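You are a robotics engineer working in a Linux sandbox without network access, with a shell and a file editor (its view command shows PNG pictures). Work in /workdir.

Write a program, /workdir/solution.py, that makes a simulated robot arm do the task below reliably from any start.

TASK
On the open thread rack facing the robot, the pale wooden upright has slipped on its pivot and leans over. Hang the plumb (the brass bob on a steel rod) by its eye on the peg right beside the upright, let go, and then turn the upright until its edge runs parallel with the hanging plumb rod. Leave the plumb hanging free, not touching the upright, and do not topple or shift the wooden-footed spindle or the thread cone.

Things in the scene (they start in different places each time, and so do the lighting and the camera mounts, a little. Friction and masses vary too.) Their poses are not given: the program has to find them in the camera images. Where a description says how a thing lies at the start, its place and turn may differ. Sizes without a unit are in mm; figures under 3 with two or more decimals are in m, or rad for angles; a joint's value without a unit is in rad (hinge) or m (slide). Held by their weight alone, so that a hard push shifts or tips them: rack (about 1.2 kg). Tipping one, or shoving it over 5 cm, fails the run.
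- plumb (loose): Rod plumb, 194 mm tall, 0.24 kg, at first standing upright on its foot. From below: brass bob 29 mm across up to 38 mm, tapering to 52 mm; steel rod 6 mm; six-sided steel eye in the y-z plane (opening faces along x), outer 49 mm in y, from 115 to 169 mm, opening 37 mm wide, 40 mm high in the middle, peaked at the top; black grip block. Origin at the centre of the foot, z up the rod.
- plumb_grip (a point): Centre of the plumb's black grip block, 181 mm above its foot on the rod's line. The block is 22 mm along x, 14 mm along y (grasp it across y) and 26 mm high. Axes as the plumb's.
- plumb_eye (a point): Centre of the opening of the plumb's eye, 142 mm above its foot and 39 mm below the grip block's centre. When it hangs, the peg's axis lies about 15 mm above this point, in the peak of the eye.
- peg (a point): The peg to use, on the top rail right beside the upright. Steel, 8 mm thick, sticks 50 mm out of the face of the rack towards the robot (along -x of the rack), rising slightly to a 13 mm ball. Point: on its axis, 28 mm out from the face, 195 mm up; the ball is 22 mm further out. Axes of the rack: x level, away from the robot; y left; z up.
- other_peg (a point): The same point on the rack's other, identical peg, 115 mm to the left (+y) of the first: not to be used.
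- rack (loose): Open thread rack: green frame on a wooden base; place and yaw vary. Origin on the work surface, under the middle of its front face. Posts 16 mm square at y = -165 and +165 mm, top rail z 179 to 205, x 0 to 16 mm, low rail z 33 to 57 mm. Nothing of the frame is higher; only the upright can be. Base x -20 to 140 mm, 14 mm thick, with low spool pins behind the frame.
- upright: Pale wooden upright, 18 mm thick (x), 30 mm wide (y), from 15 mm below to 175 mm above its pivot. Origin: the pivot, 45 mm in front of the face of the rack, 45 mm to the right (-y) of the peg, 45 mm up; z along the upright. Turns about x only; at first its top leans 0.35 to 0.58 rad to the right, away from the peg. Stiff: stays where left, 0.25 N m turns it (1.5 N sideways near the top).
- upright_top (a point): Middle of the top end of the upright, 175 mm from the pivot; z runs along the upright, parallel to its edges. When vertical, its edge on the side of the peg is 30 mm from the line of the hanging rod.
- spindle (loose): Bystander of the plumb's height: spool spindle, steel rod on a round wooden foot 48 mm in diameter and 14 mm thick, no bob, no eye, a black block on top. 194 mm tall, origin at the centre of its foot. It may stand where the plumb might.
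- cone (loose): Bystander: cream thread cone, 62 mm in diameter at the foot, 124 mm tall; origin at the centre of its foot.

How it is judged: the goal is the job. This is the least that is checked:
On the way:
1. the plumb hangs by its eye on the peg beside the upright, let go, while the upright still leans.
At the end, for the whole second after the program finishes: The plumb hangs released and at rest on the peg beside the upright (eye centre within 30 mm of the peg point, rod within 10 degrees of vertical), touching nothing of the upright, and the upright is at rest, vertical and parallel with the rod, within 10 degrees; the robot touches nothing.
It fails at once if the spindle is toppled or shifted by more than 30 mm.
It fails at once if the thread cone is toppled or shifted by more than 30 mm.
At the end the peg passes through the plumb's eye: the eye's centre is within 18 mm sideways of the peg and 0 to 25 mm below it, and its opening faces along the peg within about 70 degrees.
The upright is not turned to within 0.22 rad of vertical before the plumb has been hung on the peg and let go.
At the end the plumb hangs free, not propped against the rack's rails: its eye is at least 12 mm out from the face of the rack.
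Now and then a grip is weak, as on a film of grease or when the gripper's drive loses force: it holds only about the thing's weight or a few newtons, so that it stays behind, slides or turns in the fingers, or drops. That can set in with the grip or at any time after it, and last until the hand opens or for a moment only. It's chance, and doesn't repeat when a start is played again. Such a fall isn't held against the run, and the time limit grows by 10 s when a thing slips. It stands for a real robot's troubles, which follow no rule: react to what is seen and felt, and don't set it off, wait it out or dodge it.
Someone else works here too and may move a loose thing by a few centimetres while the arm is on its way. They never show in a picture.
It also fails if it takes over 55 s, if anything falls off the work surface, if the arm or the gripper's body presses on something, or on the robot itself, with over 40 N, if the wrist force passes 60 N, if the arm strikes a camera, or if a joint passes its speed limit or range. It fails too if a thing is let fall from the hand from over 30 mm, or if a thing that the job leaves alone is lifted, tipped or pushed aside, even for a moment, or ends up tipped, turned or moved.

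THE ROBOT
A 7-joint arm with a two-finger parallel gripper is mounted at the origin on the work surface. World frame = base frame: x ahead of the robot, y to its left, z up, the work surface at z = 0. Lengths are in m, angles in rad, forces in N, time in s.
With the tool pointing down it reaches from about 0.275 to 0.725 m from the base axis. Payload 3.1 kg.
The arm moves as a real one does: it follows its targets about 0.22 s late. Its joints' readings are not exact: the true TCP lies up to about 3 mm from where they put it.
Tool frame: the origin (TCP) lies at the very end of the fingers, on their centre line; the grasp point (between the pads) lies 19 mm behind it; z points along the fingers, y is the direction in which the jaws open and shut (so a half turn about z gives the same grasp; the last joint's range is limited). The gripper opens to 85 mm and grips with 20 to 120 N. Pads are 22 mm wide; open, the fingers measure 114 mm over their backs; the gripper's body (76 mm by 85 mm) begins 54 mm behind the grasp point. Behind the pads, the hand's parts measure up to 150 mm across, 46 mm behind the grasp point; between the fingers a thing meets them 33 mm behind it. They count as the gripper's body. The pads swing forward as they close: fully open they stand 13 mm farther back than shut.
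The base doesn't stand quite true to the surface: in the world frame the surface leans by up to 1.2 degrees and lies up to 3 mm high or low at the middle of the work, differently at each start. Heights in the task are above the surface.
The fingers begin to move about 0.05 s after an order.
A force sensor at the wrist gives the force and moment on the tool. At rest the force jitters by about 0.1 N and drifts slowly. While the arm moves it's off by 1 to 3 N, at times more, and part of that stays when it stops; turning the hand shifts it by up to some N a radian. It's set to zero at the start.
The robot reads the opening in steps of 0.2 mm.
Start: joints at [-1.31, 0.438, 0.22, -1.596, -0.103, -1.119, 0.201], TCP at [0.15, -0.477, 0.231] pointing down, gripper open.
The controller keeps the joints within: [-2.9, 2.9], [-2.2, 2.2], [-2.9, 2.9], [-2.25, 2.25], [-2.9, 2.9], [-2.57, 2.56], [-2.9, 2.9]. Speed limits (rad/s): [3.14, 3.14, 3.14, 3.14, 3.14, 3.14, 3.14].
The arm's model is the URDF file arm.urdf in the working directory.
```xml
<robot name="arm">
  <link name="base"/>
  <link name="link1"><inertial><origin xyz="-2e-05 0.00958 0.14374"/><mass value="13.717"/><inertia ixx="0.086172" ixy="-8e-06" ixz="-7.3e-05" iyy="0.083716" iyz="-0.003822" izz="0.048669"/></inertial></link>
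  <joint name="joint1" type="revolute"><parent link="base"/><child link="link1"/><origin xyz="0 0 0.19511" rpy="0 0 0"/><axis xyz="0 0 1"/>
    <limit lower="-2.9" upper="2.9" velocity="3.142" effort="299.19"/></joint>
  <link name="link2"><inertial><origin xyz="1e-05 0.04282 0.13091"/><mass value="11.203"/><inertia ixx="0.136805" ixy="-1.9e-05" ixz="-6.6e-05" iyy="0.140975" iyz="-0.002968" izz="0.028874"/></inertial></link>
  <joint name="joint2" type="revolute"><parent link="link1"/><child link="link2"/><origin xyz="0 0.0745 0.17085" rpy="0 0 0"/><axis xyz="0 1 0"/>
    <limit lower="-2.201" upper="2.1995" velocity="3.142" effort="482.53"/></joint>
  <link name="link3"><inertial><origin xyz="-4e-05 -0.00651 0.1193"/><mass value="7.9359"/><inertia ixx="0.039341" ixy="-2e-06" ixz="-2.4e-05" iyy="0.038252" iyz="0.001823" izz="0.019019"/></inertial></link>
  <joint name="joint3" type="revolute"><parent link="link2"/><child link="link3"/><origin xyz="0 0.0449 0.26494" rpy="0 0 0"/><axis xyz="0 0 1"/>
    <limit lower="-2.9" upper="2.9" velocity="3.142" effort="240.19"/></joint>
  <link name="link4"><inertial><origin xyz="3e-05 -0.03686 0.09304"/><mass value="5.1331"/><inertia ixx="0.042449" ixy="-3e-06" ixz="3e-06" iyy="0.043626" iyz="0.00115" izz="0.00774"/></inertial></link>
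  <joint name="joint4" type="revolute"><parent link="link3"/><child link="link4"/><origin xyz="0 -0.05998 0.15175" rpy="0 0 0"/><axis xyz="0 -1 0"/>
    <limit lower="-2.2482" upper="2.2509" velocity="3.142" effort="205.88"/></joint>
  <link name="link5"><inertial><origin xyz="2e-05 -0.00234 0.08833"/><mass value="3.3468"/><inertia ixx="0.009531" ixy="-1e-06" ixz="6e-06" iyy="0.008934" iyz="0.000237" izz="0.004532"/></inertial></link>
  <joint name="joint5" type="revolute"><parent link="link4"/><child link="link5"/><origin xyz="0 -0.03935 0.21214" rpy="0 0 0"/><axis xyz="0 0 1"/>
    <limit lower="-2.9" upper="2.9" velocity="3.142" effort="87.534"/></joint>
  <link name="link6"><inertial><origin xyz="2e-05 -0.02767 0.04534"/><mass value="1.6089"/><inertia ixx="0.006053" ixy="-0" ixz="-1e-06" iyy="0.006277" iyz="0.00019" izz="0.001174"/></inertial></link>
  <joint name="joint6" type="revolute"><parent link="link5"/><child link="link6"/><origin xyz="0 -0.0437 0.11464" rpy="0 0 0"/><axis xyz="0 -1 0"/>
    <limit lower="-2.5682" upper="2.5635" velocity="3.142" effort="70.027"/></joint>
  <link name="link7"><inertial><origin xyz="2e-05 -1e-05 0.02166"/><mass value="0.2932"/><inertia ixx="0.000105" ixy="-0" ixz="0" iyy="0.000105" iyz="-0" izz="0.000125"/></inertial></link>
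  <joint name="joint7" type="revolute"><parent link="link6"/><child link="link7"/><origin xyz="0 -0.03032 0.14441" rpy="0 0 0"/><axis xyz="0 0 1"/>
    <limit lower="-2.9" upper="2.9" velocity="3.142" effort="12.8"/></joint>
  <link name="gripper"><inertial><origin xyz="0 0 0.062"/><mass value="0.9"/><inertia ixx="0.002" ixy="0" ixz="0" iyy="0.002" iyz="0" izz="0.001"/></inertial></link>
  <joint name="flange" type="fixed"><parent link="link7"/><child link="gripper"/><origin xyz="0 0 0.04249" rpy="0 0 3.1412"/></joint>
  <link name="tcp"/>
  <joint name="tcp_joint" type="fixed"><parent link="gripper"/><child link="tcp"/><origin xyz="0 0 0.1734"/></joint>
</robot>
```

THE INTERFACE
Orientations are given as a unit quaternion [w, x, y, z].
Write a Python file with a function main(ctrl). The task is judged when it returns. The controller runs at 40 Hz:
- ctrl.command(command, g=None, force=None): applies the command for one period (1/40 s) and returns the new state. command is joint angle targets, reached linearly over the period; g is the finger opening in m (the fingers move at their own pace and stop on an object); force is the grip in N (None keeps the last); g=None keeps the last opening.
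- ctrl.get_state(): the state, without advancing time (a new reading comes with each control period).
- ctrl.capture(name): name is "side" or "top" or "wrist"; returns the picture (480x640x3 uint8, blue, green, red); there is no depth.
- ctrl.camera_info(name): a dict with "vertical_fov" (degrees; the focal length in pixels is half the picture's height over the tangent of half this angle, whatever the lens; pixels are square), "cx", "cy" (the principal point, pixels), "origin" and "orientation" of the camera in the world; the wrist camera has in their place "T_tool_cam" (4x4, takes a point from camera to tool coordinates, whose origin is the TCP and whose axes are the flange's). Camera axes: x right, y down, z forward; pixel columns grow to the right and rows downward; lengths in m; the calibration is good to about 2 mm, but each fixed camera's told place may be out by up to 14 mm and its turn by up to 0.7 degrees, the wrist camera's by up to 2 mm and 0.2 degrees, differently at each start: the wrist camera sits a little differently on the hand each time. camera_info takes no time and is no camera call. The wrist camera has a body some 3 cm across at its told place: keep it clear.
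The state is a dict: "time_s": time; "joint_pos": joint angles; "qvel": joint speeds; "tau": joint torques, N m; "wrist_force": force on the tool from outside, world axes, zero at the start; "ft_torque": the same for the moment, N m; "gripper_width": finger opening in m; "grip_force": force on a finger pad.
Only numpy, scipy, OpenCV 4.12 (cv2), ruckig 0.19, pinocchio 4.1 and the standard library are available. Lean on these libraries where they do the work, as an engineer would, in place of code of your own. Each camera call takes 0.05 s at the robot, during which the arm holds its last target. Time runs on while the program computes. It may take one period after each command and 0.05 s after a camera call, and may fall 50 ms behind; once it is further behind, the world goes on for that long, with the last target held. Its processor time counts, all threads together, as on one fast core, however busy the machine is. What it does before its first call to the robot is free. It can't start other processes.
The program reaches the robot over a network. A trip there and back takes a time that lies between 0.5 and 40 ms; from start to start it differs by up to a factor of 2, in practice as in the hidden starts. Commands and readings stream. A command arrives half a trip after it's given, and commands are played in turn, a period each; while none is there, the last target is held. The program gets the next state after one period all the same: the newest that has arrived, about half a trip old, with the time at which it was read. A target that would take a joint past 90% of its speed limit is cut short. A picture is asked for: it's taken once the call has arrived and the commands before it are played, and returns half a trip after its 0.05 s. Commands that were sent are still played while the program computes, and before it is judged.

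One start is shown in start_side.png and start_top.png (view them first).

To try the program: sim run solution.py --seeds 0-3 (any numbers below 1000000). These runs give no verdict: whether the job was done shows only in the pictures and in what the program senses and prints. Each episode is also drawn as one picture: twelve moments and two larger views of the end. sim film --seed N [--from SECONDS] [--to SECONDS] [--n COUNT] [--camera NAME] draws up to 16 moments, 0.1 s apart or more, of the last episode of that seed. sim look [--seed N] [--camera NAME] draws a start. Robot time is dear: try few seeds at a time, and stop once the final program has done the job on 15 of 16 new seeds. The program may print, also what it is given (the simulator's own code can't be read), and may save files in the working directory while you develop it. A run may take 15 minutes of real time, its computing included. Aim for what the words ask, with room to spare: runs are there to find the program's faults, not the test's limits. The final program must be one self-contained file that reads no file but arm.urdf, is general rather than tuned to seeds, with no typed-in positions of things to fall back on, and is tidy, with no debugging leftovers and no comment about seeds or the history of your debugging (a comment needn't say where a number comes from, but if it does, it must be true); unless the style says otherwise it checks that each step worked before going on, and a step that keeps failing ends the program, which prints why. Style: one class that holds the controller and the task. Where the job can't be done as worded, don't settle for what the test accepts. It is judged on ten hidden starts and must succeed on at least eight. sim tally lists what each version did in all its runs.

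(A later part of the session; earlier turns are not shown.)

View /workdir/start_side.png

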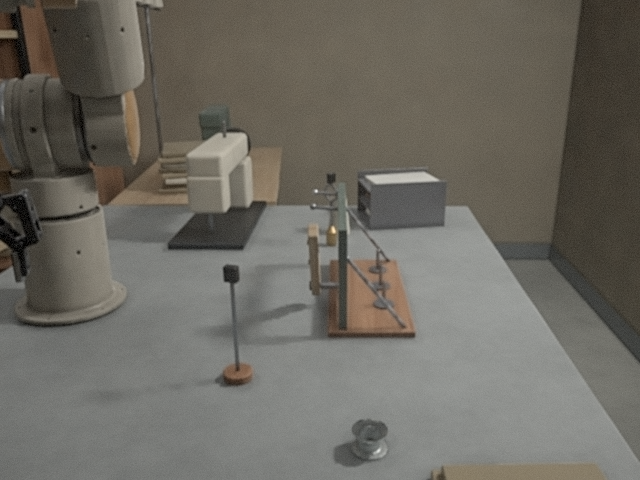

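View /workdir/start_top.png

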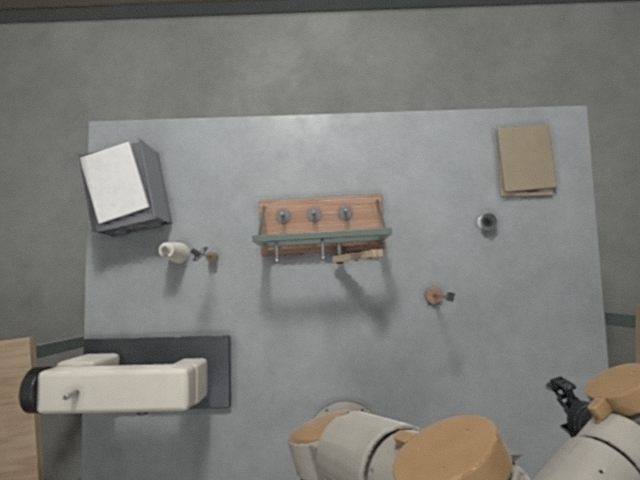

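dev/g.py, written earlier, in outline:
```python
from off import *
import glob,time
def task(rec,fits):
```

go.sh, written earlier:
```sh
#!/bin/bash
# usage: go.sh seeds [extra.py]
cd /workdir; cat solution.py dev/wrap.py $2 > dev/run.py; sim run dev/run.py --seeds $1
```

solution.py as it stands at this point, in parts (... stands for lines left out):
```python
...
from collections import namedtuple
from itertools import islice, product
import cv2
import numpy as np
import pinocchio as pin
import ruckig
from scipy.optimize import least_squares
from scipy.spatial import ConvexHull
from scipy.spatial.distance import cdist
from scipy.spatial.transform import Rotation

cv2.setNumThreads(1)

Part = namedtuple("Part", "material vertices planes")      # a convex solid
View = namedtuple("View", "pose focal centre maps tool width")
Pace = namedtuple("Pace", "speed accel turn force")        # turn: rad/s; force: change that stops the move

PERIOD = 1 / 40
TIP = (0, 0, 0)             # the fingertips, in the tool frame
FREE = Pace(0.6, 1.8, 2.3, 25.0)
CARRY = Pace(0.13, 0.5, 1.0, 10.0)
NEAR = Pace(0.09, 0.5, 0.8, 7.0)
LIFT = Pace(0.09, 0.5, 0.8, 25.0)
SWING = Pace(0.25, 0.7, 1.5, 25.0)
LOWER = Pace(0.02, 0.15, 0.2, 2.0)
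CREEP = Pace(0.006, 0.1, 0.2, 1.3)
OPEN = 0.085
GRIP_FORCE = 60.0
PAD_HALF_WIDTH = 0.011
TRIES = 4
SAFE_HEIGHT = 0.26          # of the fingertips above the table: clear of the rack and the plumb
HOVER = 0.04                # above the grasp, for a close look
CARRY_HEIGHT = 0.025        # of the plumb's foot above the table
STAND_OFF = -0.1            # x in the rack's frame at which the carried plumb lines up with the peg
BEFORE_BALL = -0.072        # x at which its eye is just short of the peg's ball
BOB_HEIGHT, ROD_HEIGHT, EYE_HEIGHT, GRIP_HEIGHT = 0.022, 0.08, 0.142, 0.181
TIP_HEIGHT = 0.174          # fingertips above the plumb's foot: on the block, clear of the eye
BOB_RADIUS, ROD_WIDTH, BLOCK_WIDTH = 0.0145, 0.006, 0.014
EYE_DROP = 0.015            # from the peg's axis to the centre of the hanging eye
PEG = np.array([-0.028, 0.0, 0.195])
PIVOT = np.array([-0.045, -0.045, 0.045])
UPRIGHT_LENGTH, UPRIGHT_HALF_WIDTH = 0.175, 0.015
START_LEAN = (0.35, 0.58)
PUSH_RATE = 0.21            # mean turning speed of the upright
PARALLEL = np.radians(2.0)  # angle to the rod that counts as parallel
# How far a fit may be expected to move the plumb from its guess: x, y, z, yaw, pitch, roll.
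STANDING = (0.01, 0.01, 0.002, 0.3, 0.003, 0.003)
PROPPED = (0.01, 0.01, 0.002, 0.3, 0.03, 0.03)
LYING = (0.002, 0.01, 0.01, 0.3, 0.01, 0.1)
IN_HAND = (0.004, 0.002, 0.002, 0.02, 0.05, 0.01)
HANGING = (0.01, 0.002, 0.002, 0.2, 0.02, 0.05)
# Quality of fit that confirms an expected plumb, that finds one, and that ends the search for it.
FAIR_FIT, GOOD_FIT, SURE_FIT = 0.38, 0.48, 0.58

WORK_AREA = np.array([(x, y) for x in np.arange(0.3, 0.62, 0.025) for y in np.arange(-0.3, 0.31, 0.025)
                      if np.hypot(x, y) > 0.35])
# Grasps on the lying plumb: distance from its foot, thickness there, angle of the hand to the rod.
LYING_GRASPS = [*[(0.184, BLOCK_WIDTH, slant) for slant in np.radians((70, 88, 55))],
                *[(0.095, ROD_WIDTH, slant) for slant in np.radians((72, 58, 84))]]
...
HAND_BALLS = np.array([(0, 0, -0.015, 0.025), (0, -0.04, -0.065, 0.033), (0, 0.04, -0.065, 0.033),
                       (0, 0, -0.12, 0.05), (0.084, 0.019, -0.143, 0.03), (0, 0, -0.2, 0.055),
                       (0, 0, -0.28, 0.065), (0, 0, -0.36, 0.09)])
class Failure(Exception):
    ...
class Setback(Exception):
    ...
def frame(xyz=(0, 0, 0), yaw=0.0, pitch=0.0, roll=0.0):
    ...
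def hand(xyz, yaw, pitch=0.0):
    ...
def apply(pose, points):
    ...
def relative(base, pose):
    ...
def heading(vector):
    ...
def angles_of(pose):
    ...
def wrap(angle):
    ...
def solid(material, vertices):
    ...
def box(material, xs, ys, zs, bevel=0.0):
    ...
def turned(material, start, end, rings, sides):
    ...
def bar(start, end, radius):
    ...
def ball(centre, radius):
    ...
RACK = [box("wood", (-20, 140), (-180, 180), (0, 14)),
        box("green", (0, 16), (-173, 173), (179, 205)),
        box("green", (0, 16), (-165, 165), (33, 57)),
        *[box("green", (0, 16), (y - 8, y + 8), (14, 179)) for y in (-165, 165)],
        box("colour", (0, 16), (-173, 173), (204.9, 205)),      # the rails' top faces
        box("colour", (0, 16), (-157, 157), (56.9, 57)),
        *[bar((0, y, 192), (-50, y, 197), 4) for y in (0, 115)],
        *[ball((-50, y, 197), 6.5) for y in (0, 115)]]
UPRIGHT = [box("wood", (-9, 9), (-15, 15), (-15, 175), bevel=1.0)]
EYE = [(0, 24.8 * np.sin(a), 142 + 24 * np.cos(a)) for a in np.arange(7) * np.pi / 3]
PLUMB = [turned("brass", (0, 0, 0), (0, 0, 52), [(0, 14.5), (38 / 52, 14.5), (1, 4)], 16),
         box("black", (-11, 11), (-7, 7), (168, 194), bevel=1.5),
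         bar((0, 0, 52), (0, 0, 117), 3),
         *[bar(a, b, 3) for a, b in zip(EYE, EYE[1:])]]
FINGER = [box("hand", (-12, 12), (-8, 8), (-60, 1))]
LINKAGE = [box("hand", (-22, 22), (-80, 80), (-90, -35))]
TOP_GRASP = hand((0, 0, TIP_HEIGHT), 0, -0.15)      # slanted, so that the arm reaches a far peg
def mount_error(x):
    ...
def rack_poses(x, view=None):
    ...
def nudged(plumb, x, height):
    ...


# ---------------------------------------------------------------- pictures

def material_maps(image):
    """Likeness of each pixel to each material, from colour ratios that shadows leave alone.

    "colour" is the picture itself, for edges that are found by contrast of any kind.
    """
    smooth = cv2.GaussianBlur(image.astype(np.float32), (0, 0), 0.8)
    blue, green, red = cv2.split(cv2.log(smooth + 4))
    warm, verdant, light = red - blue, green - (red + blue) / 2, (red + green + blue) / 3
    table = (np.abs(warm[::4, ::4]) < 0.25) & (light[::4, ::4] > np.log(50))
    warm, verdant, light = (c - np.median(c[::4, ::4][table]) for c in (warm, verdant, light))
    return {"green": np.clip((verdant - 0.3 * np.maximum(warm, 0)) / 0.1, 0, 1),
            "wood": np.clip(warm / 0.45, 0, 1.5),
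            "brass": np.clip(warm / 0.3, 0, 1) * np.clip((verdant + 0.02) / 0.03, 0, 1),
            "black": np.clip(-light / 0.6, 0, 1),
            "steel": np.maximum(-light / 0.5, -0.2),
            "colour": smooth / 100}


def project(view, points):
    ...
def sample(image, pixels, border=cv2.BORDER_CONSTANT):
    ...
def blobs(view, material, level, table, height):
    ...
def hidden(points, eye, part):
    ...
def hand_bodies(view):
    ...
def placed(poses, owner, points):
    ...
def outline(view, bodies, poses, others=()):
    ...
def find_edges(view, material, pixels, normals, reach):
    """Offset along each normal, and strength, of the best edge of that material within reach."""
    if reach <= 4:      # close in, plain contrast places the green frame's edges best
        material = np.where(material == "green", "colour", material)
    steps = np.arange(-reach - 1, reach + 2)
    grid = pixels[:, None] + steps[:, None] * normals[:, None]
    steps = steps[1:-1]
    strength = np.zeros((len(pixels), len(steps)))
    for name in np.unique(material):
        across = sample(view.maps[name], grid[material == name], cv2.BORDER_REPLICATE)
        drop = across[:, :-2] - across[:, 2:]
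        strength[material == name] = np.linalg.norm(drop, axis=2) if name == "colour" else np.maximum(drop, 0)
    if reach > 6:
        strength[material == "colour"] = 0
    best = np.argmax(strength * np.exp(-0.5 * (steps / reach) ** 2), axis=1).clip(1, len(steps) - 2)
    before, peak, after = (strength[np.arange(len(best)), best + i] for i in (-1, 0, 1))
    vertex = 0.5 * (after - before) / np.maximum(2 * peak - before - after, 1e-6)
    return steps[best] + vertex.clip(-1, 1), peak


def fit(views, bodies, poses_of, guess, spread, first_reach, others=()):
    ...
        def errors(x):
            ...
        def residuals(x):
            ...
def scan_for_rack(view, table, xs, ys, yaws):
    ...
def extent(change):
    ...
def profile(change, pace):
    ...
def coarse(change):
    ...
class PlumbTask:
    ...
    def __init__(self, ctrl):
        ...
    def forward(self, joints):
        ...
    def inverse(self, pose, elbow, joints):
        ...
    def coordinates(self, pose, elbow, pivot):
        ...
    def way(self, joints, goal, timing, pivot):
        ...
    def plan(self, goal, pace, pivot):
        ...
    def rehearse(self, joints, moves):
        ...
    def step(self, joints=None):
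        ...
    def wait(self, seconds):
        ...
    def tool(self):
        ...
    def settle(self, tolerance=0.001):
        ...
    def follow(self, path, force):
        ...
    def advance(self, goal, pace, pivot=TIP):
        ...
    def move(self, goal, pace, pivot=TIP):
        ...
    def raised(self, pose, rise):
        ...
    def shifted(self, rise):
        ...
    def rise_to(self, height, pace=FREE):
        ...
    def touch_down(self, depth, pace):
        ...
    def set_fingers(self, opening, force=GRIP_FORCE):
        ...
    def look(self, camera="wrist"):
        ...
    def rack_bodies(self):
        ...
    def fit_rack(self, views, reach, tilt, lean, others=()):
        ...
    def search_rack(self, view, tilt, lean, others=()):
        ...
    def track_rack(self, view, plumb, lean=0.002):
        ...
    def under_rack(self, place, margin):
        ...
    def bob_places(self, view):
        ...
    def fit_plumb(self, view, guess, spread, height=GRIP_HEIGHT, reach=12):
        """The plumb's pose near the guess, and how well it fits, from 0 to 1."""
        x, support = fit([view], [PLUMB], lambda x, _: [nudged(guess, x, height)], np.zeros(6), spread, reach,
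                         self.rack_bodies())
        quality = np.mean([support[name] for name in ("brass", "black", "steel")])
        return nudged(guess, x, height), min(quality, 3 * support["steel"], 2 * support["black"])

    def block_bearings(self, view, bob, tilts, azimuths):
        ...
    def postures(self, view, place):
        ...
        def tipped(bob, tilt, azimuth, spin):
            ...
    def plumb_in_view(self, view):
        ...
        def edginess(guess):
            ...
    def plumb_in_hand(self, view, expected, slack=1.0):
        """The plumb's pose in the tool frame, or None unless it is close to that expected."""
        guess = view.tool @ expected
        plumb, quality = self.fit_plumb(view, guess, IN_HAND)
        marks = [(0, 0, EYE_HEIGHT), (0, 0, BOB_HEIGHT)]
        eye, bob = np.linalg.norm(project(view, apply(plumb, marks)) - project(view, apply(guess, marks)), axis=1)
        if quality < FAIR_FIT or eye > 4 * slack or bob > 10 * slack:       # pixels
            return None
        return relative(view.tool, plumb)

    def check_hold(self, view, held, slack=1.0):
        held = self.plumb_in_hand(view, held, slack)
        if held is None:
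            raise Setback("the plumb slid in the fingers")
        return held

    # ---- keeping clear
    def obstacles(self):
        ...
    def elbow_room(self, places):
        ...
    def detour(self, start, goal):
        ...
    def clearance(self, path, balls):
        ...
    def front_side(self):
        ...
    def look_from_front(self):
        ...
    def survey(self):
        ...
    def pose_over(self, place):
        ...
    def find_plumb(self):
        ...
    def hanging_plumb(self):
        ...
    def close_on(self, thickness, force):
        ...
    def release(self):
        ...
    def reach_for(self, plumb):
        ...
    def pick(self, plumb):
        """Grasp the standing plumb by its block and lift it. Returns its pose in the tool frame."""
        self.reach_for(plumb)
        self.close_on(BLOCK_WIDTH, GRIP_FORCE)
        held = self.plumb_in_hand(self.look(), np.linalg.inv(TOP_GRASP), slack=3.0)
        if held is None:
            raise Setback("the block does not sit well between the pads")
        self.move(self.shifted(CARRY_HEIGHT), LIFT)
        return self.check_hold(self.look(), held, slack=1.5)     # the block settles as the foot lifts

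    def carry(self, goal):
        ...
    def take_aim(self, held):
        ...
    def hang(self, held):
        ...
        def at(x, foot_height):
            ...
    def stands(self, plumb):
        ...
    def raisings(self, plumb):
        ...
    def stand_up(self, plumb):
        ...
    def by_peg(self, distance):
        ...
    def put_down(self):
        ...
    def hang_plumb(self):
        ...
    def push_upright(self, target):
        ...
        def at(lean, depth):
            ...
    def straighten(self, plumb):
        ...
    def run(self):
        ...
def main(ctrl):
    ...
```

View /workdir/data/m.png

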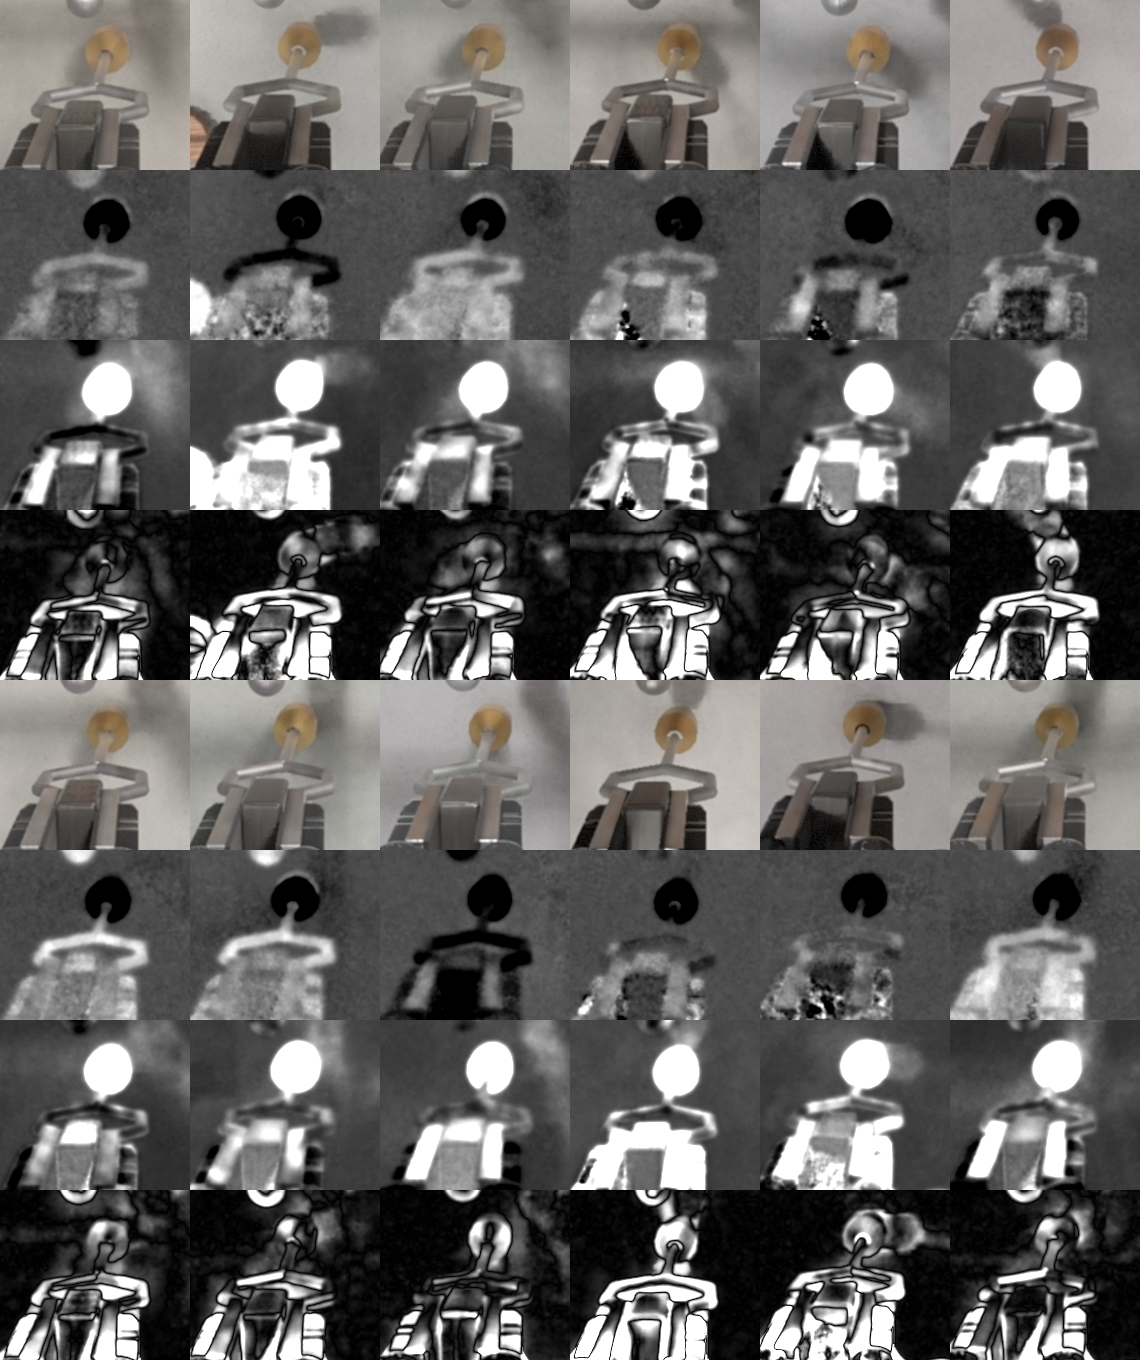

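```bash
cd /workdir/dev && cat > bench.py <<'EOF'
from g import *
import re
from multiprocessing import Pool
def sup(t,v,p,spread=IN_HAND):
    return fit([v],[PLUMB],lambda x,_:[nudged(p,x,GRIP_HEIGHT)],np.zeros(6),np.array(spread)*1e-3,3,t.rack_bodies())[1]
def one(f):
    rec,log,fits=pickle.load(open(f,'rb'))
    try: t=task(rec,fits)
    except Exception: return ''
    out=[f[-12:-4]];rest=frame(PEG-(0,0,EYE_DROP+EYE_HEIGHT))
    hang=lambda v:max((t.fit_plumb(v,t.rack@frame((-o,0,0))@rest,HANGING,EYE_HEIGHT+EYE_DROP,16) for o in (0,.012,-.012)),key=lambda a:a[1])
    out.append('empty %.2f |'%hang(vw(t,rec[3]))[1]);held=None;last=None
    kinds={}
    for l in fits: kinds.setdefault(int(l.split()[1][1:]),[]).append(l.split()[2])
    for i,r in enumerate(rec[4:],4):
        if r['name']!='wrist' or 'plumb' not in kinds.get(i,[]): continue
        v=vw(t,r)
        if .011<r['w']<.016:
            if held is None: held=np.linalg.inv(TOP_GRASP)
            g=v.tool@held;p,q=t.fit_plumb(v,g,IN_HAND)
            marks=[(0,0,EYE_HEIGHT),(0,0,BOB_HEIGHT)];e,b=np.linalg.norm(project(v,apply(p,marks))-project(v,apply(g,marks)),axis=1)
            out.append('H%.2f(%.0f,%.0f)'%(q,e,b));held=relative(v.tool,p);last=None
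        elif kinds[i][0]=='rack':
            p,q=hang(v);out.append('P%.2f'%q);held=None
        else:
            held=None;q=0
            if last is not None:
                p,q=t.fit_plumb(v,last,STANDING)
                if q>GOOD_FIT: out.append('S%.2f(%.0f,%.2f)'%(q,1000*np.linalg.norm((p-last)[:2,3]),angles_of(relative(last,p))[0]));last=p
                else: out.append('s%.2f'%q)
            if q<=GOOD_FIT:
                last=t.plumb_in_view(v)
                out.append('none' if last is None else '%s%.2f'%('F' if last[2,2]>.998 else 'T' if last[2,2]>.9 else 'L',t.fit_plumb(v,last,np.array(STANDING)*.01,reach=3)[1]))
    return ' '.join(out)
if __name__=='__main__':
    with Pool(8) as P: print('\n'.join(P.map(one,sorted(glob.glob('data/run_19[1-9]*')+glob.glob('data/run_2*')))))
EOF
nproc; time python3 bench.py
```

```text
4
19126549 empty 0.12 | F0.75 S0.68(1,0.04) s0.17 F0.76 S0.75(1,-0.01) S0.75(0,0.01) H0.78(1,1) H0.77(0,1) L0.61
19309306 empty 0.20 | F0.68 S0.80(1,-0.01) S0.78(0,-0.00) H0.82(1,0) H0.78(2,2) F0.88 S0.79(0,-0.00) S0.77(0,-0.00) H0.82(0,0) H0.83(0,2) H0.79(0,0) H0.77(0,1) H0.90(1,2) P0.45 P0.54
19317651 empty 0.18 | F0.68 S0.64(1,0.01) S0.57(1,-0.02) H0.73(1,1) H0.57(1,4) F0.66 S0.66(1,0.01) S0.58(0,-0.04) H0.73(2,1) H0.63(1,4) F0.62 S0.67(1,0.01) S0.58(0,-0.03) H0.71(1,1) H0.56(1,3) none none none none
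19386759 empty 0.08 | F0.75 S0.71(1,0.03) S0.76(0,0.01) H0.82(3,1) H0.67(0,0) H0.71(0,1) H0.72(0,0) P0.13 T0.61 s0.48 none P0.13 T0.60 S0.63(0,0.03) s0.00 T0.52 S0.53(0,0.01) s0.00 none T0.55
19392414 empty 0.13 | F0.83 s0.00 F0.77 S0.70(1,0.00) S0.71(0,-0.01) H0.78(2,2) H0.79(0,0) H0.78(0,0) H0.77(0,1) P0.24 T0.54 S0.48(1,0.02) S0.55(5,-0.09) P0.18 s0.47 T0.51 s0.26 none P0.20 T0.66 S0.51(2,-0.01) P0.27
19441062 empty 0.16 | F0.62 S0.63(1,0.00) S0.69(1,0.01) H0.71(2,1) H0.70(0,1) H0.74(1,1) H0.67(0,0) F0.49 P0.65 P0.62
19671652 empty 0.14 | F0.76 S0.64(1,-0.01) S0.63(1,-0.00) H0.69(3,3) H0.67(0,0) H0.74(1,1) H0.72(1,1) H0.80(0,1) P0.61 P0.64
19672197 empty 0.16 | F0.66 S0.67(1,-0.01) S0.69(1,0.00) H0.77(1,1) H0.71(0,0) H0.71(0,0) H0.54(1,4) H0.79(1,5) P0.62 P0.62
19674333 empty 0.10 | F0.73 s0.08 F0.73 S0.71(0,0.00) S0.66(0,0.00) H0.76(1,2) H0.78(0,0) H0.73(0,0) H0.68(0,1) H0.85(0,0) P0.66 P0.62
19676137 empty 0.11 | F0.60 s0.07 F0.64 S0.69(0,-0.01) S0.67(1,0.00) H0.72(3,2) H0.74(0,0) H0.73(0,1) H0.81(0,2) H0.80(0,3) P0.67 P0.64
19717641 empty 0.11 | F0.65 S0.70(1,-0.04) S0.71(0,0.00) H0.78(0,2) H0.80(0,1) H0.68(1,1) H0.67(1,4) H0.82(2,5) P0.57 P0.58
19722115 empty 0.11 | F0.63 s0.08 F0.78 S0.76(1,0.01) S0.68(0,-0.01) H0.64(2,1) H0.61(0,1) H0.69(1,0) H0.63(1,0) H0.82(1,3) P0.58 P0.59
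19722216 empty 0.17 | F0.74 S0.75(1,-0.00) S0.77(0,-0.01) H0.90(1,2) H0.89(0,0) H0.83(1,2) H0.81(0,1) H0.94(0,1) P0.62 P0.65
19736147 empty 0.16 | F0.69 s0.00 F0.66 S0.63(1,0.05) S0.75(0,-0.03) H0.71(1,1) H0.78(0,0) F0.80 S0.72(0,0.00) S0.67(0,-0.02) H0.75(1,1) H0.75(0,0) H0.75(0,0) H0.74(0,1) H0.81(0,1) P0.56 P0.57
20019364 empty 0.12 | F0.59 S0.73(2,-0.23) S0.66(2,-0.02) H0.73(3,1) H0.67(0,1) H0.22(3,1) F0.60 S0.52(0,-0.05) s0.43 F0.49 s0.31 F0.58 S0.52(0,-0.01) s0.45 none F0.60

real	0m10.858s
user	0m34.425s
sys	0m0.895s
```

```bash
cd /workdir && cp solution.py dev/solution_v11.py && python3 - <<'EOF'
s = open('solution.py').read()
def rep(a, b, n=1):
    global s
    assert s.count(a) == n, (a, s.count(a))
    s = s.replace(a, b)
rep('''            "steel": np.maximum(-light / 0.5, -0.2),
''', '''            "steel": cv2.merge([np.maximum(-light / 0.5, -0.2), cv2.GaussianBlur(verdant, (0, 0), 1.0) / 0.04]),
''')
rep('''        strength[material == name] = np.linalg.norm(drop, axis=2) if name == "colour" else np.maximum(drop, 0)
''', '''        if name == "steel":     # mostly darker than its ground; where it shines, its tint differs, either way
            drop = np.hypot(np.maximum(drop[..., 0], -KB * drop[..., 0]), drop[..., 1].clip(-KC, KC))
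        strength[material == name] = np.linalg.norm(drop, axis=2) if name == "colour" else np.maximum(drop, 0)
''')
rep('''PERIOD = 1 / 40
''','''import os;KB=float(os.environ.get("KB",0));KC=float(os.environ.get("KC",0.2))
PERIOD = 1 / 40
''')
open('solution.py','w').write(s)
EOF
cd dev; for kb in 0 0.4; do echo KB $kb; KB=$kb python3 bench.py; done
```

```text
KB 0
19126549 empty 0.16 | F0.78 S0.77(1,0.04) s0.17 F0.81 S0.80(1,-0.00) S0.81(0,0.01) H0.86(1,1) H0.81(0,1) L0.68
19309306 empty 0.21 | F0.69 S0.77(0,-0.02) S0.80(0,-0.00) H0.85(1,0) H0.81(2,2) F0.88 S0.81(0,-0.01) S0.80(0,-0.00) H0.86(0,0) H0.87(1,2) H0.85(0,0) H0.81(0,1) H0.91(1,2) P0.71 P0.72
19317651 empty 0.27 | F0.71 S0.68(1,0.01) S0.62(1,-0.01) H0.79(1,1) H0.60(1,4) F0.67 S0.69(1,0.02) S0.63(0,-0.04) H0.79(2,1) H0.64(1,4) F0.64 S0.71(1,0.01) S0.61(0,-0.03) H0.76(1,1) H0.64(1,3) none none none none
19386759 empty 0.11 | F0.77 S0.74(1,0.00) S0.78(0,0.00) H0.85(3,1) H0.71(0,0) H0.80(0,1) H0.77(0,0) P0.14 T0.86 S0.64(2,0.02) P0.16 S0.81(2,-0.01) S0.81(1,-0.01) s0.00 T0.59 S0.60(0,0.01) s0.00 T0.50 s0.00 T0.64
19392414 empty 0.18 | F0.87 s0.00 F0.79 S0.72(1,0.00) S0.73(0,-0.01) H0.79(2,2) H0.80(0,0) H0.80(0,0) H0.79(0,1) P0.24 T0.55 S0.51(1,0.02) S0.59(5,-0.09) P0.23 S0.50(4,0.07) S0.65(2,-0.01) P0.25 S0.55(2,0.04) S0.59(2,-0.04) P0.23
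19441062 empty 0.25 | F0.70 S0.69(1,0.01) S0.73(1,0.00) H0.77(2,1) H0.78(0,1) H0.79(1,1) H0.72(0,0) F0.68 P0.71 P0.68
19671652 empty 0.18 | F0.83 S0.70(1,-0.00) S0.66(1,-0.00) H0.74(3,2) H0.71(0,0) H0.78(1,1) H0.69(1,1) H0.84(0,1) P0.64 P0.65
19672197 empty 0.20 | F0.70 S0.72(1,-0.01) S0.72(1,0.00) H0.80(1,1) H0.77(0,0) H0.75(0,0) H0.56(1,4) H0.84(1,5) P0.66 P0.64
19674333 empty 0.18 | F0.75 s0.11 F0.74 S0.72(0,0.00) S0.69(0,0.00) H0.79(1,2) H0.80(0,0) H0.76(0,0) H0.70(0,1) H0.90(0,0) P0.77 P0.72
19676137 empty 0.19 | F0.73 s0.05 F0.65 S0.75(0,-0.01) S0.76(1,0.00) H0.80(3,2) H0.76(0,1) H0.75(0,0) H0.82(0,2) H0.81(0,2) P0.68 P0.64
19717641 empty 0.21 | F0.66 S0.75(4,0.48) S0.75(0,0.01) H0.83(0,2) H0.84(0,1) H0.84(0,1) H0.72(1,4) H0.91(1,5) P0.62 P0.61
19722115 empty 0.14 | F0.75 s0.13 F0.90 S0.82(1,0.01) S0.78(0,-0.01) H0.77(2,1) H0.70(0,1) H0.85(0,0) H0.70(0,0) H0.89(1,2) P0.62 P0.61
19722216 empty 0.22 | F0.74 S0.77(1,-0.00) S0.79(0,-0.01) H0.93(1,2) H0.90(0,0) H0.85(1,2) H0.83(0,1) H0.93(0,1) P0.67 P0.72
19736147 empty 0.21 | F0.73 s0.00 F0.64 S0.66(1,0.05) S0.77(0,-0.03) H0.75(1,1) H0.79(0,0) F0.80 S0.73(0,-0.01) S0.72(0,-0.02) H0.77(1,1) H0.78(0,0) H0.78(0,0) H0.76(0,1) H0.82(0,1) P0.61 P0.63
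20019364 empty 0.22 | F0.78 S0.77(1,0.00) S0.73(2,-0.00) H0.81(3,1) H0.74(0,1) H0.66(2,2) F0.70 S0.63(0,-0.03) S0.58(1,0.03) S0.68(1,-0.06) S0.62(0,0.02) S0.63(1,0.06) S0.74(1,-0.01)
KB 0.4
19126549 empty 0.15 | F0.83 S0.78(1,0.03) s0.22 F0.82 S0.80(1,-0.01) S0.82(0,0.01) H0.84(1,1) H0.80(0,1) L0.76
19309306 empty 0.22 | F0.69 S0.75(1,-0.01) S0.81(0,-0.00) H0.84(1,0) H0.81(2,2) F0.92 S0.84(0,-0.01) S0.81(0,-0.00) H0.88(0,0) H0.86(1,2) H0.84(0,0) H0.82(0,1) H0.89(1,2) P0.73 P0.72
19317651 empty 0.26 | F0.76 S0.72(1,0.01) S0.67(1,-0.02) H0.84(1,1) H0.65(1,4) F0.74 S0.74(1,0.02) S0.66(0,-0.04) H0.83(2,1) H0.76(0,2) F0.71 S0.75(1,0.01) S0.68(0,-0.02) H0.80(1,1) H0.69(1,3) none none none none
19386759 empty 0.13 | F0.82 S0.74(1,0.01) S0.79(0,0.01) H0.85(3,1) H0.71(0,0) H0.81(0,1) H0.75(0,0) P0.16 F0.61 s0.08 T0.52 P0.16 s0.33 T0.64 S0.77(0,0.03) s0.00 T0.61 S0.61(0,0.01) s0.00 T0.54 s0.00 T0.63
19392414 empty 0.18 | F0.87 s0.00 F0.81 S0.72(1,0.01) S0.73(0,-0.01) H0.82(2,2) H0.80(0,0) H0.81(0,0) H0.81(0,1) P0.24 T0.55 S0.51(1,0.02) S0.58(5,-0.09) P0.23 S0.50(4,0.07) S0.65(2,-0.01) P0.24 S0.58(2,0.04) S0.58(2,-0.04) P0.25
19441062 empty 0.25 | F0.74 S0.71(2,0.02) S0.75(1,0.00) H0.80(2,1) H0.79(0,1) H0.79(1,1) H0.73(0,0) F0.68 P0.71 P0.68
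19671652 empty 0.17 | F0.85 S0.68(1,0.00) S0.66(1,-0.00) H0.74(3,2) H0.72(0,0) H0.78(1,1) H0.71(1,1) H0.80(0,1) P0.63 P0.65
19672197 empty 0.22 | F0.74 S0.74(1,-0.01) S0.75(1,0.00) H0.86(1,1) H0.80(0,0) H0.78(0,0) H0.58(1,4) H0.84(1,5) P0.64 P0.64
19674333 empty 0.18 | F0.76 s0.13 F0.74 S0.74(0,-0.00) S0.70(0,0.01) H0.82(1,2) H0.82(0,0) H0.76(0,0) H0.68(0,1) H0.85(0,0) P0.78 P0.76
19676137 empty 0.17 | F0.74 s0.07 F0.72 S0.80(1,-0.03) S0.73(1,0.00) H0.81(3,2) H0.86(0,0) H0.80(0,2) H0.86(0,2) H0.86(0,3) P0.70 P0.69
19717641 empty 0.23 | F0.79 S0.76(1,-0.03) S0.75(0,0.00) H0.83(0,2) H0.86(0,0) H0.85(0,1) H0.82(1,4) H0.90(2,5) P0.62 P0.60
19722115 empty 0.13 | F0.79 s0.13 F0.93 S0.84(1,0.01) S0.80(0,-0.01) H0.80(2,1) H0.75(0,1) H0.86(0,0) H0.70(0,0) H0.92(1,3) P0.61 P0.63
19722216 empty 0.22 | F0.78 S0.77(1,-0.00) S0.80(0,-0.01) H0.92(1,2) H0.90(0,0) H0.82(1,1) H0.80(0,1) H0.96(1,3) P0.68 P0.72
19736147 empty 0.19 | F0.75 s0.00 F0.72 S0.65(1,0.05) S0.80(0,-0.03) H0.76(1,1) H0.80(0,0) F0.84 S0.74(0,0.01) S0.74(0,-0.02) H0.79(0,1) H0.78(0,0) H0.79(0,0) H0.76(0,2) H0.84(0,1) P0.64 P0.65
20019364 empty 0.21 | F0.78 S0.80(1,0.03) S0.73(2,-0.01) H0.79(3,1) H0.73(0,1) H0.60(3,1) F0.74 S0.68(0,-0.03) S0.61(1,0.01) S0.68(1,-0.04) S0.66(0,0.02) S0.62(0,0.04) S0.78(1,0.01)
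```

```bash
cd /workdir/dev && echo "no tint (worst case)"; KB=0.4 KC=0 python3 bench.py | tail -3; cat > neg.py <<'EOF'
from g import *
import importlib.util
from multiprocessing import Pool
sp=importlib.util.spec_from_file_location('old','/workdir/dev/solution_v11.py');old=importlib.util.module_from_spec(sp);sp.loader.exec_module(old)
def one(f):
    rec,log,fits=pickle.load(open(f,'rb'));t=task(rec,fits);out=[f[-12:-4]]
    # rack refit, old cue against new cue
    o=old.PlumbTask(Fake(rec[0]));o.rack,o.lean,o.mount,o.table=t.rack.copy(),t.lean,t.mount.copy(),t.table
    n=task(rec,fits)
    for a in (o,n): a.fit_rack([vw(a,rec[2]),vw(a,rec[3])],24,.015,.2)
    out.append('peg d mm %s lean %.4f'%((1000*(apply(n.rack,PEG)-apply(o.rack,PEG))).round(1),n.lean-o.lean))
    # spindle as a false plumb
    top=vw(t,rec[0]);by=[p for p,a,_ in blobs(top,'wood',.13,t.table,.03) if 1.7e-3<a<9e-3 and not t.under_rack(p,.03)]
    qs=[]
    for r in rec[2:7]:
        v=vw(t,r)
        cands=[p for p,a,_ in blobs(v,'wood',.6,t.table,.012) if 8e-4<a<3e-3 and any(np.linalg.norm(p-b)<.04 for b in by)]
        for p in cands:
            listed=any(np.linalg.norm(p-b)<.03 for b in t.bob_places(v))
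            q=max(t.fit_plumb(v,g,s,BOB_HEIGHT)[1] for gs,s in t.postures(v,p) for g in gs[::3]);qs.append('%.2f%s'%(q,'*'*listed))
    return ' '.join(out+['| spindle']+qs)
if __name__=='__main__':
    with Pool(4) as P: print('\n'.join(P.map(one,sorted(glob.glob('data/run_19[1-9]*')+glob.glob('data/run_2*')))))
EOF
KB=0.4 python3 neg.py
```

```text
no tint (worst case)
19722216 empty 0.18 | F0.72 S0.76(1,-0.00) S0.79(0,-0.01) H0.90(1,2) H0.88(0,0) H0.81(1,1) H0.78(0,1) H0.95(1,3) P0.63 P0.67
19736147 empty 0.18 | F0.72 s0.00 F0.69 S0.64(1,0.05) S0.78(0,-0.03) H0.72(1,1) H0.78(0,0) F0.81 S0.72(0,0.00) S0.70(0,-0.02) H0.77(0,1) H0.76(0,0) H0.75(0,0) H0.74(0,2) H0.82(0,1) P0.62 P0.62
20019364 empty 0.15 | F0.72 S0.77(1,0.03) S0.68(2,-0.01) H0.76(3,1) H0.70(0,1) H0.54(3,1) F0.70 S0.60(0,-0.05) S0.55(1,0.03) S0.65(1,-0.05) S0.60(0,-0.02) S0.50(1,-0.04) S0.70(1,0.14)
19126549 peg d mm [ 0. -0. -0.] lean -0.0004 | spindle 0.00
19309306 peg d mm [-0.1 -0.1  0.1] lean -0.0012 | spindle 0.47 0.12
19317651 peg d mm [-0.2 -0.4  0.1] lean -0.0063 | spindle 0.00
19386759 peg d mm [-0.3  0.4  0.4] lean 0.0020 | spindle
19392414 peg d mm [-0.   0.1  0.1] lean 0.0003 | spindle 0.00 0.13
19441062 peg d mm [-0.1 -0.1  0.1] lean -0.0013 | spindle 0.52 0.25 0.05
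19671652 peg d mm [0.1 0.8 0.1] lean 0.0044 | spindle 0.20 0.31
19672197 peg d mm [-0.6  1.6  0.9] lean 0.0115 | spindle 0.00
19674333 peg d mm [ 0.  -0.1 -0. ] lean -0.0006 | spindle 0.52 0.19 0.47
19676137 peg d mm [ 0.1  0.1 -0.1] lean 0.0012 | spindle 0.00
19717641 peg d mm [-0.   0.   0.1] lean -0.0005 | spindle 0.60
19722115 peg d mm [-0.   0.   0.1] lean -0.0003 | spindle 0.00
19722216 peg d mm [-0.   0.1  0. ] lean 0.0007 | spindle 0.00
19736147 peg d mm [-0.   0.2  0.1] lean 0.0012 | spindle 0.00
20019364 peg d mm [-0.1  0.   0.2] lean -0.0017 | spindle 0.00 0.00
```

```bash
cd /workdir/dev && cat > neg2.py <<'EOF'
from g import *
from multiprocessing import Pool
def one(f):
    rec,log,fits=pickle.load(open(f,'rb'))
    try: t=task(rec,fits)
    except Exception: return ''
    out=[f[-12:-4]]
    top=vw(t,rec[0]);by=[p for p,a,_ in blobs(top,'wood',.13,t.table,.03) if 1.7e-3<a<9e-3 and not t.under_rack(p,.03)]
    for r in rec[2:7]:
        v=vw(t,r)
        cands=[p for p,a,_ in blobs(v,'wood',.6,t.table,.012) if 8e-4<a<3e-3 and any(np.linalg.norm(p-b)<.04 for b in by)]
        for p in cands:
            P,q=max((t.fit_plumb(v,g,s,BOB_HEIGHT) for gs,s in t.postures(v,p) for g in gs[::3]),key=lambda a:a[1])
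            if q<.1: continue
            s=fit([v],[PLUMB],lambda x,_:[nudged(P,x,GRIP_HEIGHT)],np.zeros(6),np.array(STANDING)*1e-3,3,t.rack_bodies())[1]
            ring=apply(P,[(.011*np.cos(a),.011*np.sin(a),.03) for a in np.arange(12)*np.pi/6])
            out.append('[q%.2f %s fill%.2f]'%(q,fmt(s),sample(v.maps['brass'],project(v,ring)[None]).mean()))
    v=vw(t,rec[4]);P=t.plumb_in_view(v)
    ring=apply(P,[(.011*np.cos(a),.011*np.sin(a),.03) for a in np.arange(12)*np.pi/6])
    out.append('true fill %.2f'%sample(v.maps['brass'],project(v,ring)[None]).mean())
    out.append(str([(round(float(a)*1e3,2),round(float(l),2)) for p,a,l in blobs(v,'brass',.4,t.table,BOB_HEIGHT) if 5e-5<a<2.2e-3 and not t.under_rack(p,0)]))
    return ' '.join(out)
if __name__=='__main__':
    with Pool(4) as P: print('\n'.join(P.map(one,sorted(glob.glob('data/run_19[1-9]*')+glob.glob('data/run_2*')))))
EOF
KB=0.4 python3 neg2.py
```

```text
multiprocessing.pool.RemoteTraceback: 
"""
Traceback (most recent call last):
  File "/workdir/dev/neg2.py", line 19, in one
    ring=apply(P,[(.011*np.cos(a),.011*np.sin(a),.03) for a in np.arange(12)*np.pi/6])
  File "/workdir/solution.py", line 100, in apply
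    return np.asarray(points) @ pose[:3, :3].T + pose[:3, 3]
                                ~~~~^^^^^^^^
TypeError: 'NoneType' object is not subscriptable
"""

The above exception was the direct cause of the following exception:

Traceback (most recent call last):
  File "/workdir/dev/neg2.py", line 24, in <module>
    with Pool(4) as P: print('\n'.join(P.map(one,sorted(glob.glob('data/run_19[1-9]*')+glob.glob('data/run_2*')))))
                                       ~~~~~^^^^^^^^^^^^^^^^^^^^^^^^^^^^^^^^^^^^^^^^^^^^^^^^^^^^^^^^^^^^^^^^^^^^^
TypeError: 'NoneType' object is not subscriptable
```

```bash
cd /workdir/dev && sed -i 's/    v=vw(t,rec\[4\]);P=t.plumb_in_view(v)/    i=[int(l.split()[1][1:]) for l in fits if "plumb" in l][0];v=vw(t,rec[i]);P=t.plumb_in_view(v);out.append("#%d"%i)/' neg2.py && KB=0.4 python3 neg2.py
```

```text
19126549 #4 true fill 0.96 [(0.83, 0.88), (0.06, 0.72), (0.15, 0.42), (0.33, 0.41), (0.2, 0.41), (0.55, 0.42)]
19309306 [q0.47 bl1.00 st0.40 fill0.00] [q0.12 bl0.11 st0.27 fill0.00] #4 true fill 0.67 [(0.55, 0.88), (0.05, 0.4), (0.05, 0.41), (0.14, 0.43)]
19317651 #4 true fill 0.97 [(0.84, 0.9), (0.38, 0.53), (0.12, 0.49)]
19386759 #4 true fill 0.94 [(0.77, 0.89)]
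19392414 [q0.13 bl0.62 st0.06 fill0.00] #4 true fill 0.97 [(2.16, 0.81), (0.83, 0.89)]
19441062 [q0.52 bl0.67 st0.89 fill0.00] [q0.25 bl0.55 st0.20 fill0.00] #4 true fill 0.73 [(0.06, 0.42), (0.59, 0.89), (0.39, 0.7)]
19671652 [q0.20 bl0.36 st0.22 fill0.00] [q0.31 bl0.53 st0.43 fill0.00] #4 true fill 0.98 [(0.87, 0.89), (0.06, 0.58), (0.17, 0.43)]
19672197 #4 true fill 0.99 [(1.11, 0.46), (0.85, 0.91), (0.26, 0.5)]
19674333 [q0.52 bl0.61 st0.95 fill0.00] [q0.19 bl0.25 st0.29 fill0.00] [q0.47 bl1.00 st0.43 fill0.00] #5 true fill 0.95 [(0.71, 0.9), (2.14, 0.61), (1.77, 0.91), (0.1, 0.41), (0.16, 0.87)]
19676137 #4 true fill 0.73 [(0.61, 0.88)]
19717641 [q0.60 br0.04 bl0.80 st0.94 fill0.00] #4 true fill 0.74 [(0.64, 0.9), (0.11, 0.49), (1.59, 0.48), (0.31, 0.41)]
19722115 #4 true fill 0.95 [(0.41, 0.91), (0.82, 0.88)]
19722216 #4 true fill 0.97 [(0.07, 0.41), (0.33, 0.42), (0.3, 0.44), (0.16, 0.43), (0.81, 0.89), (0.74, 0.93)]
19736147 #4 true fill 0.95 [(0.76, 0.89), (0.62, 0.46)]
20019364 #4 true fill 0.84 [(0.63, 0.88)]
```

```bash
cd /workdir && python3 - <<'EOF'
s = open('solution.py').read()
def rep(a, b, n=1):
    global s
    assert s.count(a) == n, (a, s.count(a))
    s = s.replace(a, b)
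rep('''import os;KB=float(os.environ.get("KB",0));KC=float(os.environ.get("KC",0.2))
''','')
rep('''        if name == "steel":     # mostly darker than its ground; where it shines, its tint differs, either way
            drop = np.hypot(np.maximum(drop[..., 0], -KB * drop[..., 0]), drop[..., 1].clip(-KC, KC))
''','''        if name == "steel":     # mostly darker than its ground, but it may shine or differ only in tint
            shade, tint = drop[..., 0], drop[..., 1]
            drop = np.hypot(np.maximum(shade, -0.4 * shade), tint.clip(-0.2, 0.2))
''')
rep('''    "colour" is the picture itself, for edges that are found by contrast of any kind.
''','''    Steel has two layers, shade and tint. "colour" is the picture itself, for edges that
    are found by contrast of any kind.
''')
rep('''        """The plumb's pose near the guess, and how well it fits, from 0 to 1."""''',
'''        """The plumb's pose near the guess, and how well it fits, from 0 to 1: bob, block and eye must all show."""''')
rep('''        quality = np.mean([support[name] for name in ("brass", "black", "steel")])
        return nudged(guess, x, height), min(quality, 3 * support["steel"], 2 * support["black"])
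''','''        shares = np.array([support[name] for name in ("brass", "black", "steel")])
        return nudged(guess, x, height), min(shares.mean(), *(shares * (2.5, 2, 3)))
''')
open('solution.py','w').write(s)
EOF
cd dev; python3 bench.py; python3 neg.py | cut -d'|' -f2 | tr '\n' ' '
```

```text
19126549 empty 0.15 | F0.83 S0.78(1,0.03) s0.18 F0.82 S0.80(1,-0.01) S0.82(0,0.01) H0.84(1,1) H0.80(0,1) L0.76
19309306 empty 0.18 | F0.69 S0.75(1,-0.01) S0.81(0,-0.00) H0.84(1,0) H0.81(2,2) F0.92 S0.84(0,-0.01) S0.81(0,-0.00) H0.88(0,0) H0.86(1,2) H0.84(0,0) H0.82(0,1) H0.89(1,2) P0.73 P0.72
19317651 empty 0.18 | F0.76 S0.72(1,0.01) S0.67(1,-0.02) H0.84(1,1) H0.65(1,4) F0.74 S0.74(1,0.02) S0.66(0,-0.04) H0.83(2,1) H0.76(0,2) F0.71 S0.75(1,0.01) S0.68(0,-0.02) H0.80(1,1) H0.69(1,3) none none none none
19386759 empty 0.13 | F0.82 S0.74(1,0.01) S0.79(0,0.01) H0.85(3,1) H0.71(0,0) H0.81(0,1) H0.75(0,0) P0.16 F0.61 s0.08 T0.52 P0.16 s0.33 T0.64 S0.77(0,0.03) s0.00 T0.61 S0.61(0,0.01) s0.00 T0.54 s0.00 T0.63
19392414 empty 0.10 | F0.87 s0.00 F0.81 S0.72(1,0.01) S0.73(0,-0.01) H0.82(2,2) H0.80(0,0) H0.81(0,0) H0.81(0,1) P0.24 none T0.75 S0.68(2,-0.02) P0.23 S0.72(1,0.04) S0.81(3,-0.02) P0.24 S0.82(3,0.02) S0.81(3,-0.02) P0.25
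19441062 empty 0.15 | F0.74 S0.71(2,0.02) S0.75(1,0.00) H0.80(2,1) H0.79(0,1) H0.79(1,1) H0.73(0,0) F0.68 P0.71 P0.68
19671652 empty 0.16 | F0.85 S0.68(1,0.00) S0.66(1,-0.00) H0.74(3,2) H0.72(0,0) H0.78(1,1) H0.71(1,1) H0.80(0,1) P0.63 P0.65
19672197 empty 0.19 | F0.74 S0.74(1,-0.01) S0.75(1,0.00) H0.86(1,1) H0.80(0,0) H0.78(0,0) H0.58(1,4) H0.84(1,5) P0.64 P0.64
19674333 empty 0.11 | F0.76 s0.00 F0.74 S0.74(0,-0.00) S0.70(0,0.01) H0.82(1,2) H0.82(0,0) H0.76(0,0) H0.68(0,1) H0.85(0,0) P0.78 P0.76
19676137 empty 0.09 | F0.74 s0.07 F0.72 S0.80(1,-0.03) S0.73(1,0.00) H0.81(3,2) H0.86(0,0) H0.80(0,2) H0.86(0,2) H0.86(0,3) P0.70 P0.69
19717641 empty 0.16 | F0.79 S0.76(1,-0.03) S0.75(0,0.00) H0.83(0,2) H0.86(0,0) H0.85(0,1) H0.82(1,4) H0.90(2,5) P0.62 P0.60
19722115 empty 0.12 | F0.79 s0.00 F0.93 S0.84(1,0.01) S0.80(0,-0.01) H0.80(2,1) H0.75(0,1) H0.86(0,0) H0.70(0,0) H0.92(1,3) P0.61 P0.63
19722216 empty 0.22 | F0.78 S0.77(1,-0.00) S0.80(0,-0.01) H0.92(1,2) H0.90(0,0) H0.82(1,1) H0.80(0,1) H0.96(1,3) P0.68 P0.72
19736147 empty 0.19 | F0.75 s0.00 F0.72 S0.65(1,0.05) S0.80(0,-0.03) H0.76(1,1) H0.80(0,0) F0.84 S0.74(0,0.01) S0.74(0,-0.02) H0.79(0,1) H0.78(0,0) H0.79(0,0) H0.76(0,2) H0.84(0,1) P0.64 P0.65
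20019364 empty 0.16 | F0.78 S0.80(1,0.03) S0.73(2,-0.01) H0.79(3,1) H0.73(0,1) H0.60(3,1) F0.74 S0.68(0,-0.03) S0.61(1,0.01) S0.68(1,-0.04) S0.66(0,0.02) S0.62(0,0.04) S0.78(1,0.01)
 spindle 0.00  spindle 0.00 0.00  spindle 0.00  spindle  spindle 0.00 0.00  spindle 0.00 0.00 0.00  spindle 0.00 0.00  spindle 0.00  spindle 0.00 0.00 0.00  spindle 0.00  spindle 0.11  spindle 0.00  spindle 0.00  spindle 0.00  spindle 0.00 0.00
```

```bash
cd /workdir && python3 - <<'EOF'
s = open('solution.py').read()
def rep(a, b, n=1):
    global s
    assert s.count(a) == n, (a, s.count(a))
    s = s.replace(a, b)
rep("0.38, 0.48, 0.58","0.38, 0.48, 0.66")
rep("eye > 4 * slack or bob > 10 * slack:","eye > 6 * slack or bob > 15 * slack:")
rep('''    def check_hold(self, view, held, slack=1.0):
        held = self.plumb_in_hand(view, held, slack)''','''    def check_hold(self, view, held):
        held = self.plumb_in_hand(view, held)''')
rep("slack=3.0)","slack=2.0)")
rep("self.check_hold(self.look(), held, slack=1.5)     # the block settles as the foot lifts","self.check_hold(self.look(), held)")
open('solution.py','w').write(s)
EOF
cd dev; python3 bench.py | sed -n '4,5p;15p'; cd ..; dev/go.sh 28-29 dev/d2.py 2>&1 | tail -30
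```

```text
19386759 empty 0.13 | F0.82 S0.74(1,0.01) S0.79(0,0.01) H0.85(3,1) H0.71(0,0) H0.81(0,1) H0.75(0,0) P0.16 T0.86 S0.68(2,0.03) P0.16 S0.81(2,-0.01) S0.83(1,-0.01) s0.00 T0.61 S0.61(0,0.01) s0.00 T0.54 s0.00 T0.63
19392414 empty 0.10 | F0.87 s0.00 F0.81 S0.72(1,0.01) S0.73(0,-0.01) H0.82(2,2) H0.80(0,0) H0.81(0,0) H0.81(0,1) P0.24 none T0.75 S0.68(2,-0.02) P0.23 S0.72(1,0.04) S0.81(3,-0.02) P0.24 S0.82(3,0.02) S0.81(3,-0.02) P0.25
20019364 empty 0.16 | F0.78 S0.80(1,0.03) S0.73(2,-0.01) H0.79(3,1) H0.73(0,1) H0.60(3,1) F0.74 S0.68(0,-0.03) S0.61(1,0.01) S0.68(1,-0.04) S0.66(0,0.02) S0.62(0,0.04) S0.78(1,0.01)
        ~~~~~~~~~^^^^^^^^^^^^^^^^^^^^^^^^^^^^^^^^^^^^^^^^^^^^^^^^
      File "/workdir/dev/run.py", line 507, in move
        if not self.advance(goal, pace, pivot):
               ~~~~~~~~~~~~^^^^^^^^^^^^^^^^^^^
      File "/workdir/dev/run.py", line 504, in advance
        return self.follow(self.plan(goal, pace, pivot), pace.force)
               ~~~~~~~~~~~^^^^^^^^^^^^^^^^^^^^^^^^^^^^^^^^^^^^^^^^^^
      File "/workdir/dev/run.py", line 497, in follow
        self.step(joints)
        ~~~~~~~~~^^^^^^^^
      File "/workdir/dev/run.py", line 468, in step
        self.state = self.ctrl.command(self.joints, self.opening, self.grip)
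                     ~~~~~~~~~~~~~~~~~^^^^^^^^^^^^^^^^^^^^^^^^^^^^^^^^^^^^^^
      File "/workdir/dev/run.py", line 1072, in _c
        return _cmd(s,q,g,force)
      File "/workdir/dev/run.py", line 1039, in command
        if st['time_s']>STOP: raise RuntimeError('stop')
                              ^^^^^^^^^^^^^^^^^^^^^^^^^^
    RuntimeError: stop
    inject at 16.38 [-0.07   0.002  0.225]
    Setback: the grip has lost its force.
    While putting it down, the plumb slipped out of the fingers.
    Setback: the plumb no longer stands under the hand.
    Setback: the block does not sit well between the pads.
    While putting it down, the hand met something on its way.
    end 53.0083
    /workdir/data/run_20373769.pkl
seed 28 drawn, picture: /workdir/pics/film_36_28.png
seed 29 drawn, picture: /workdir/pics/film_36_29.png
2 run
```

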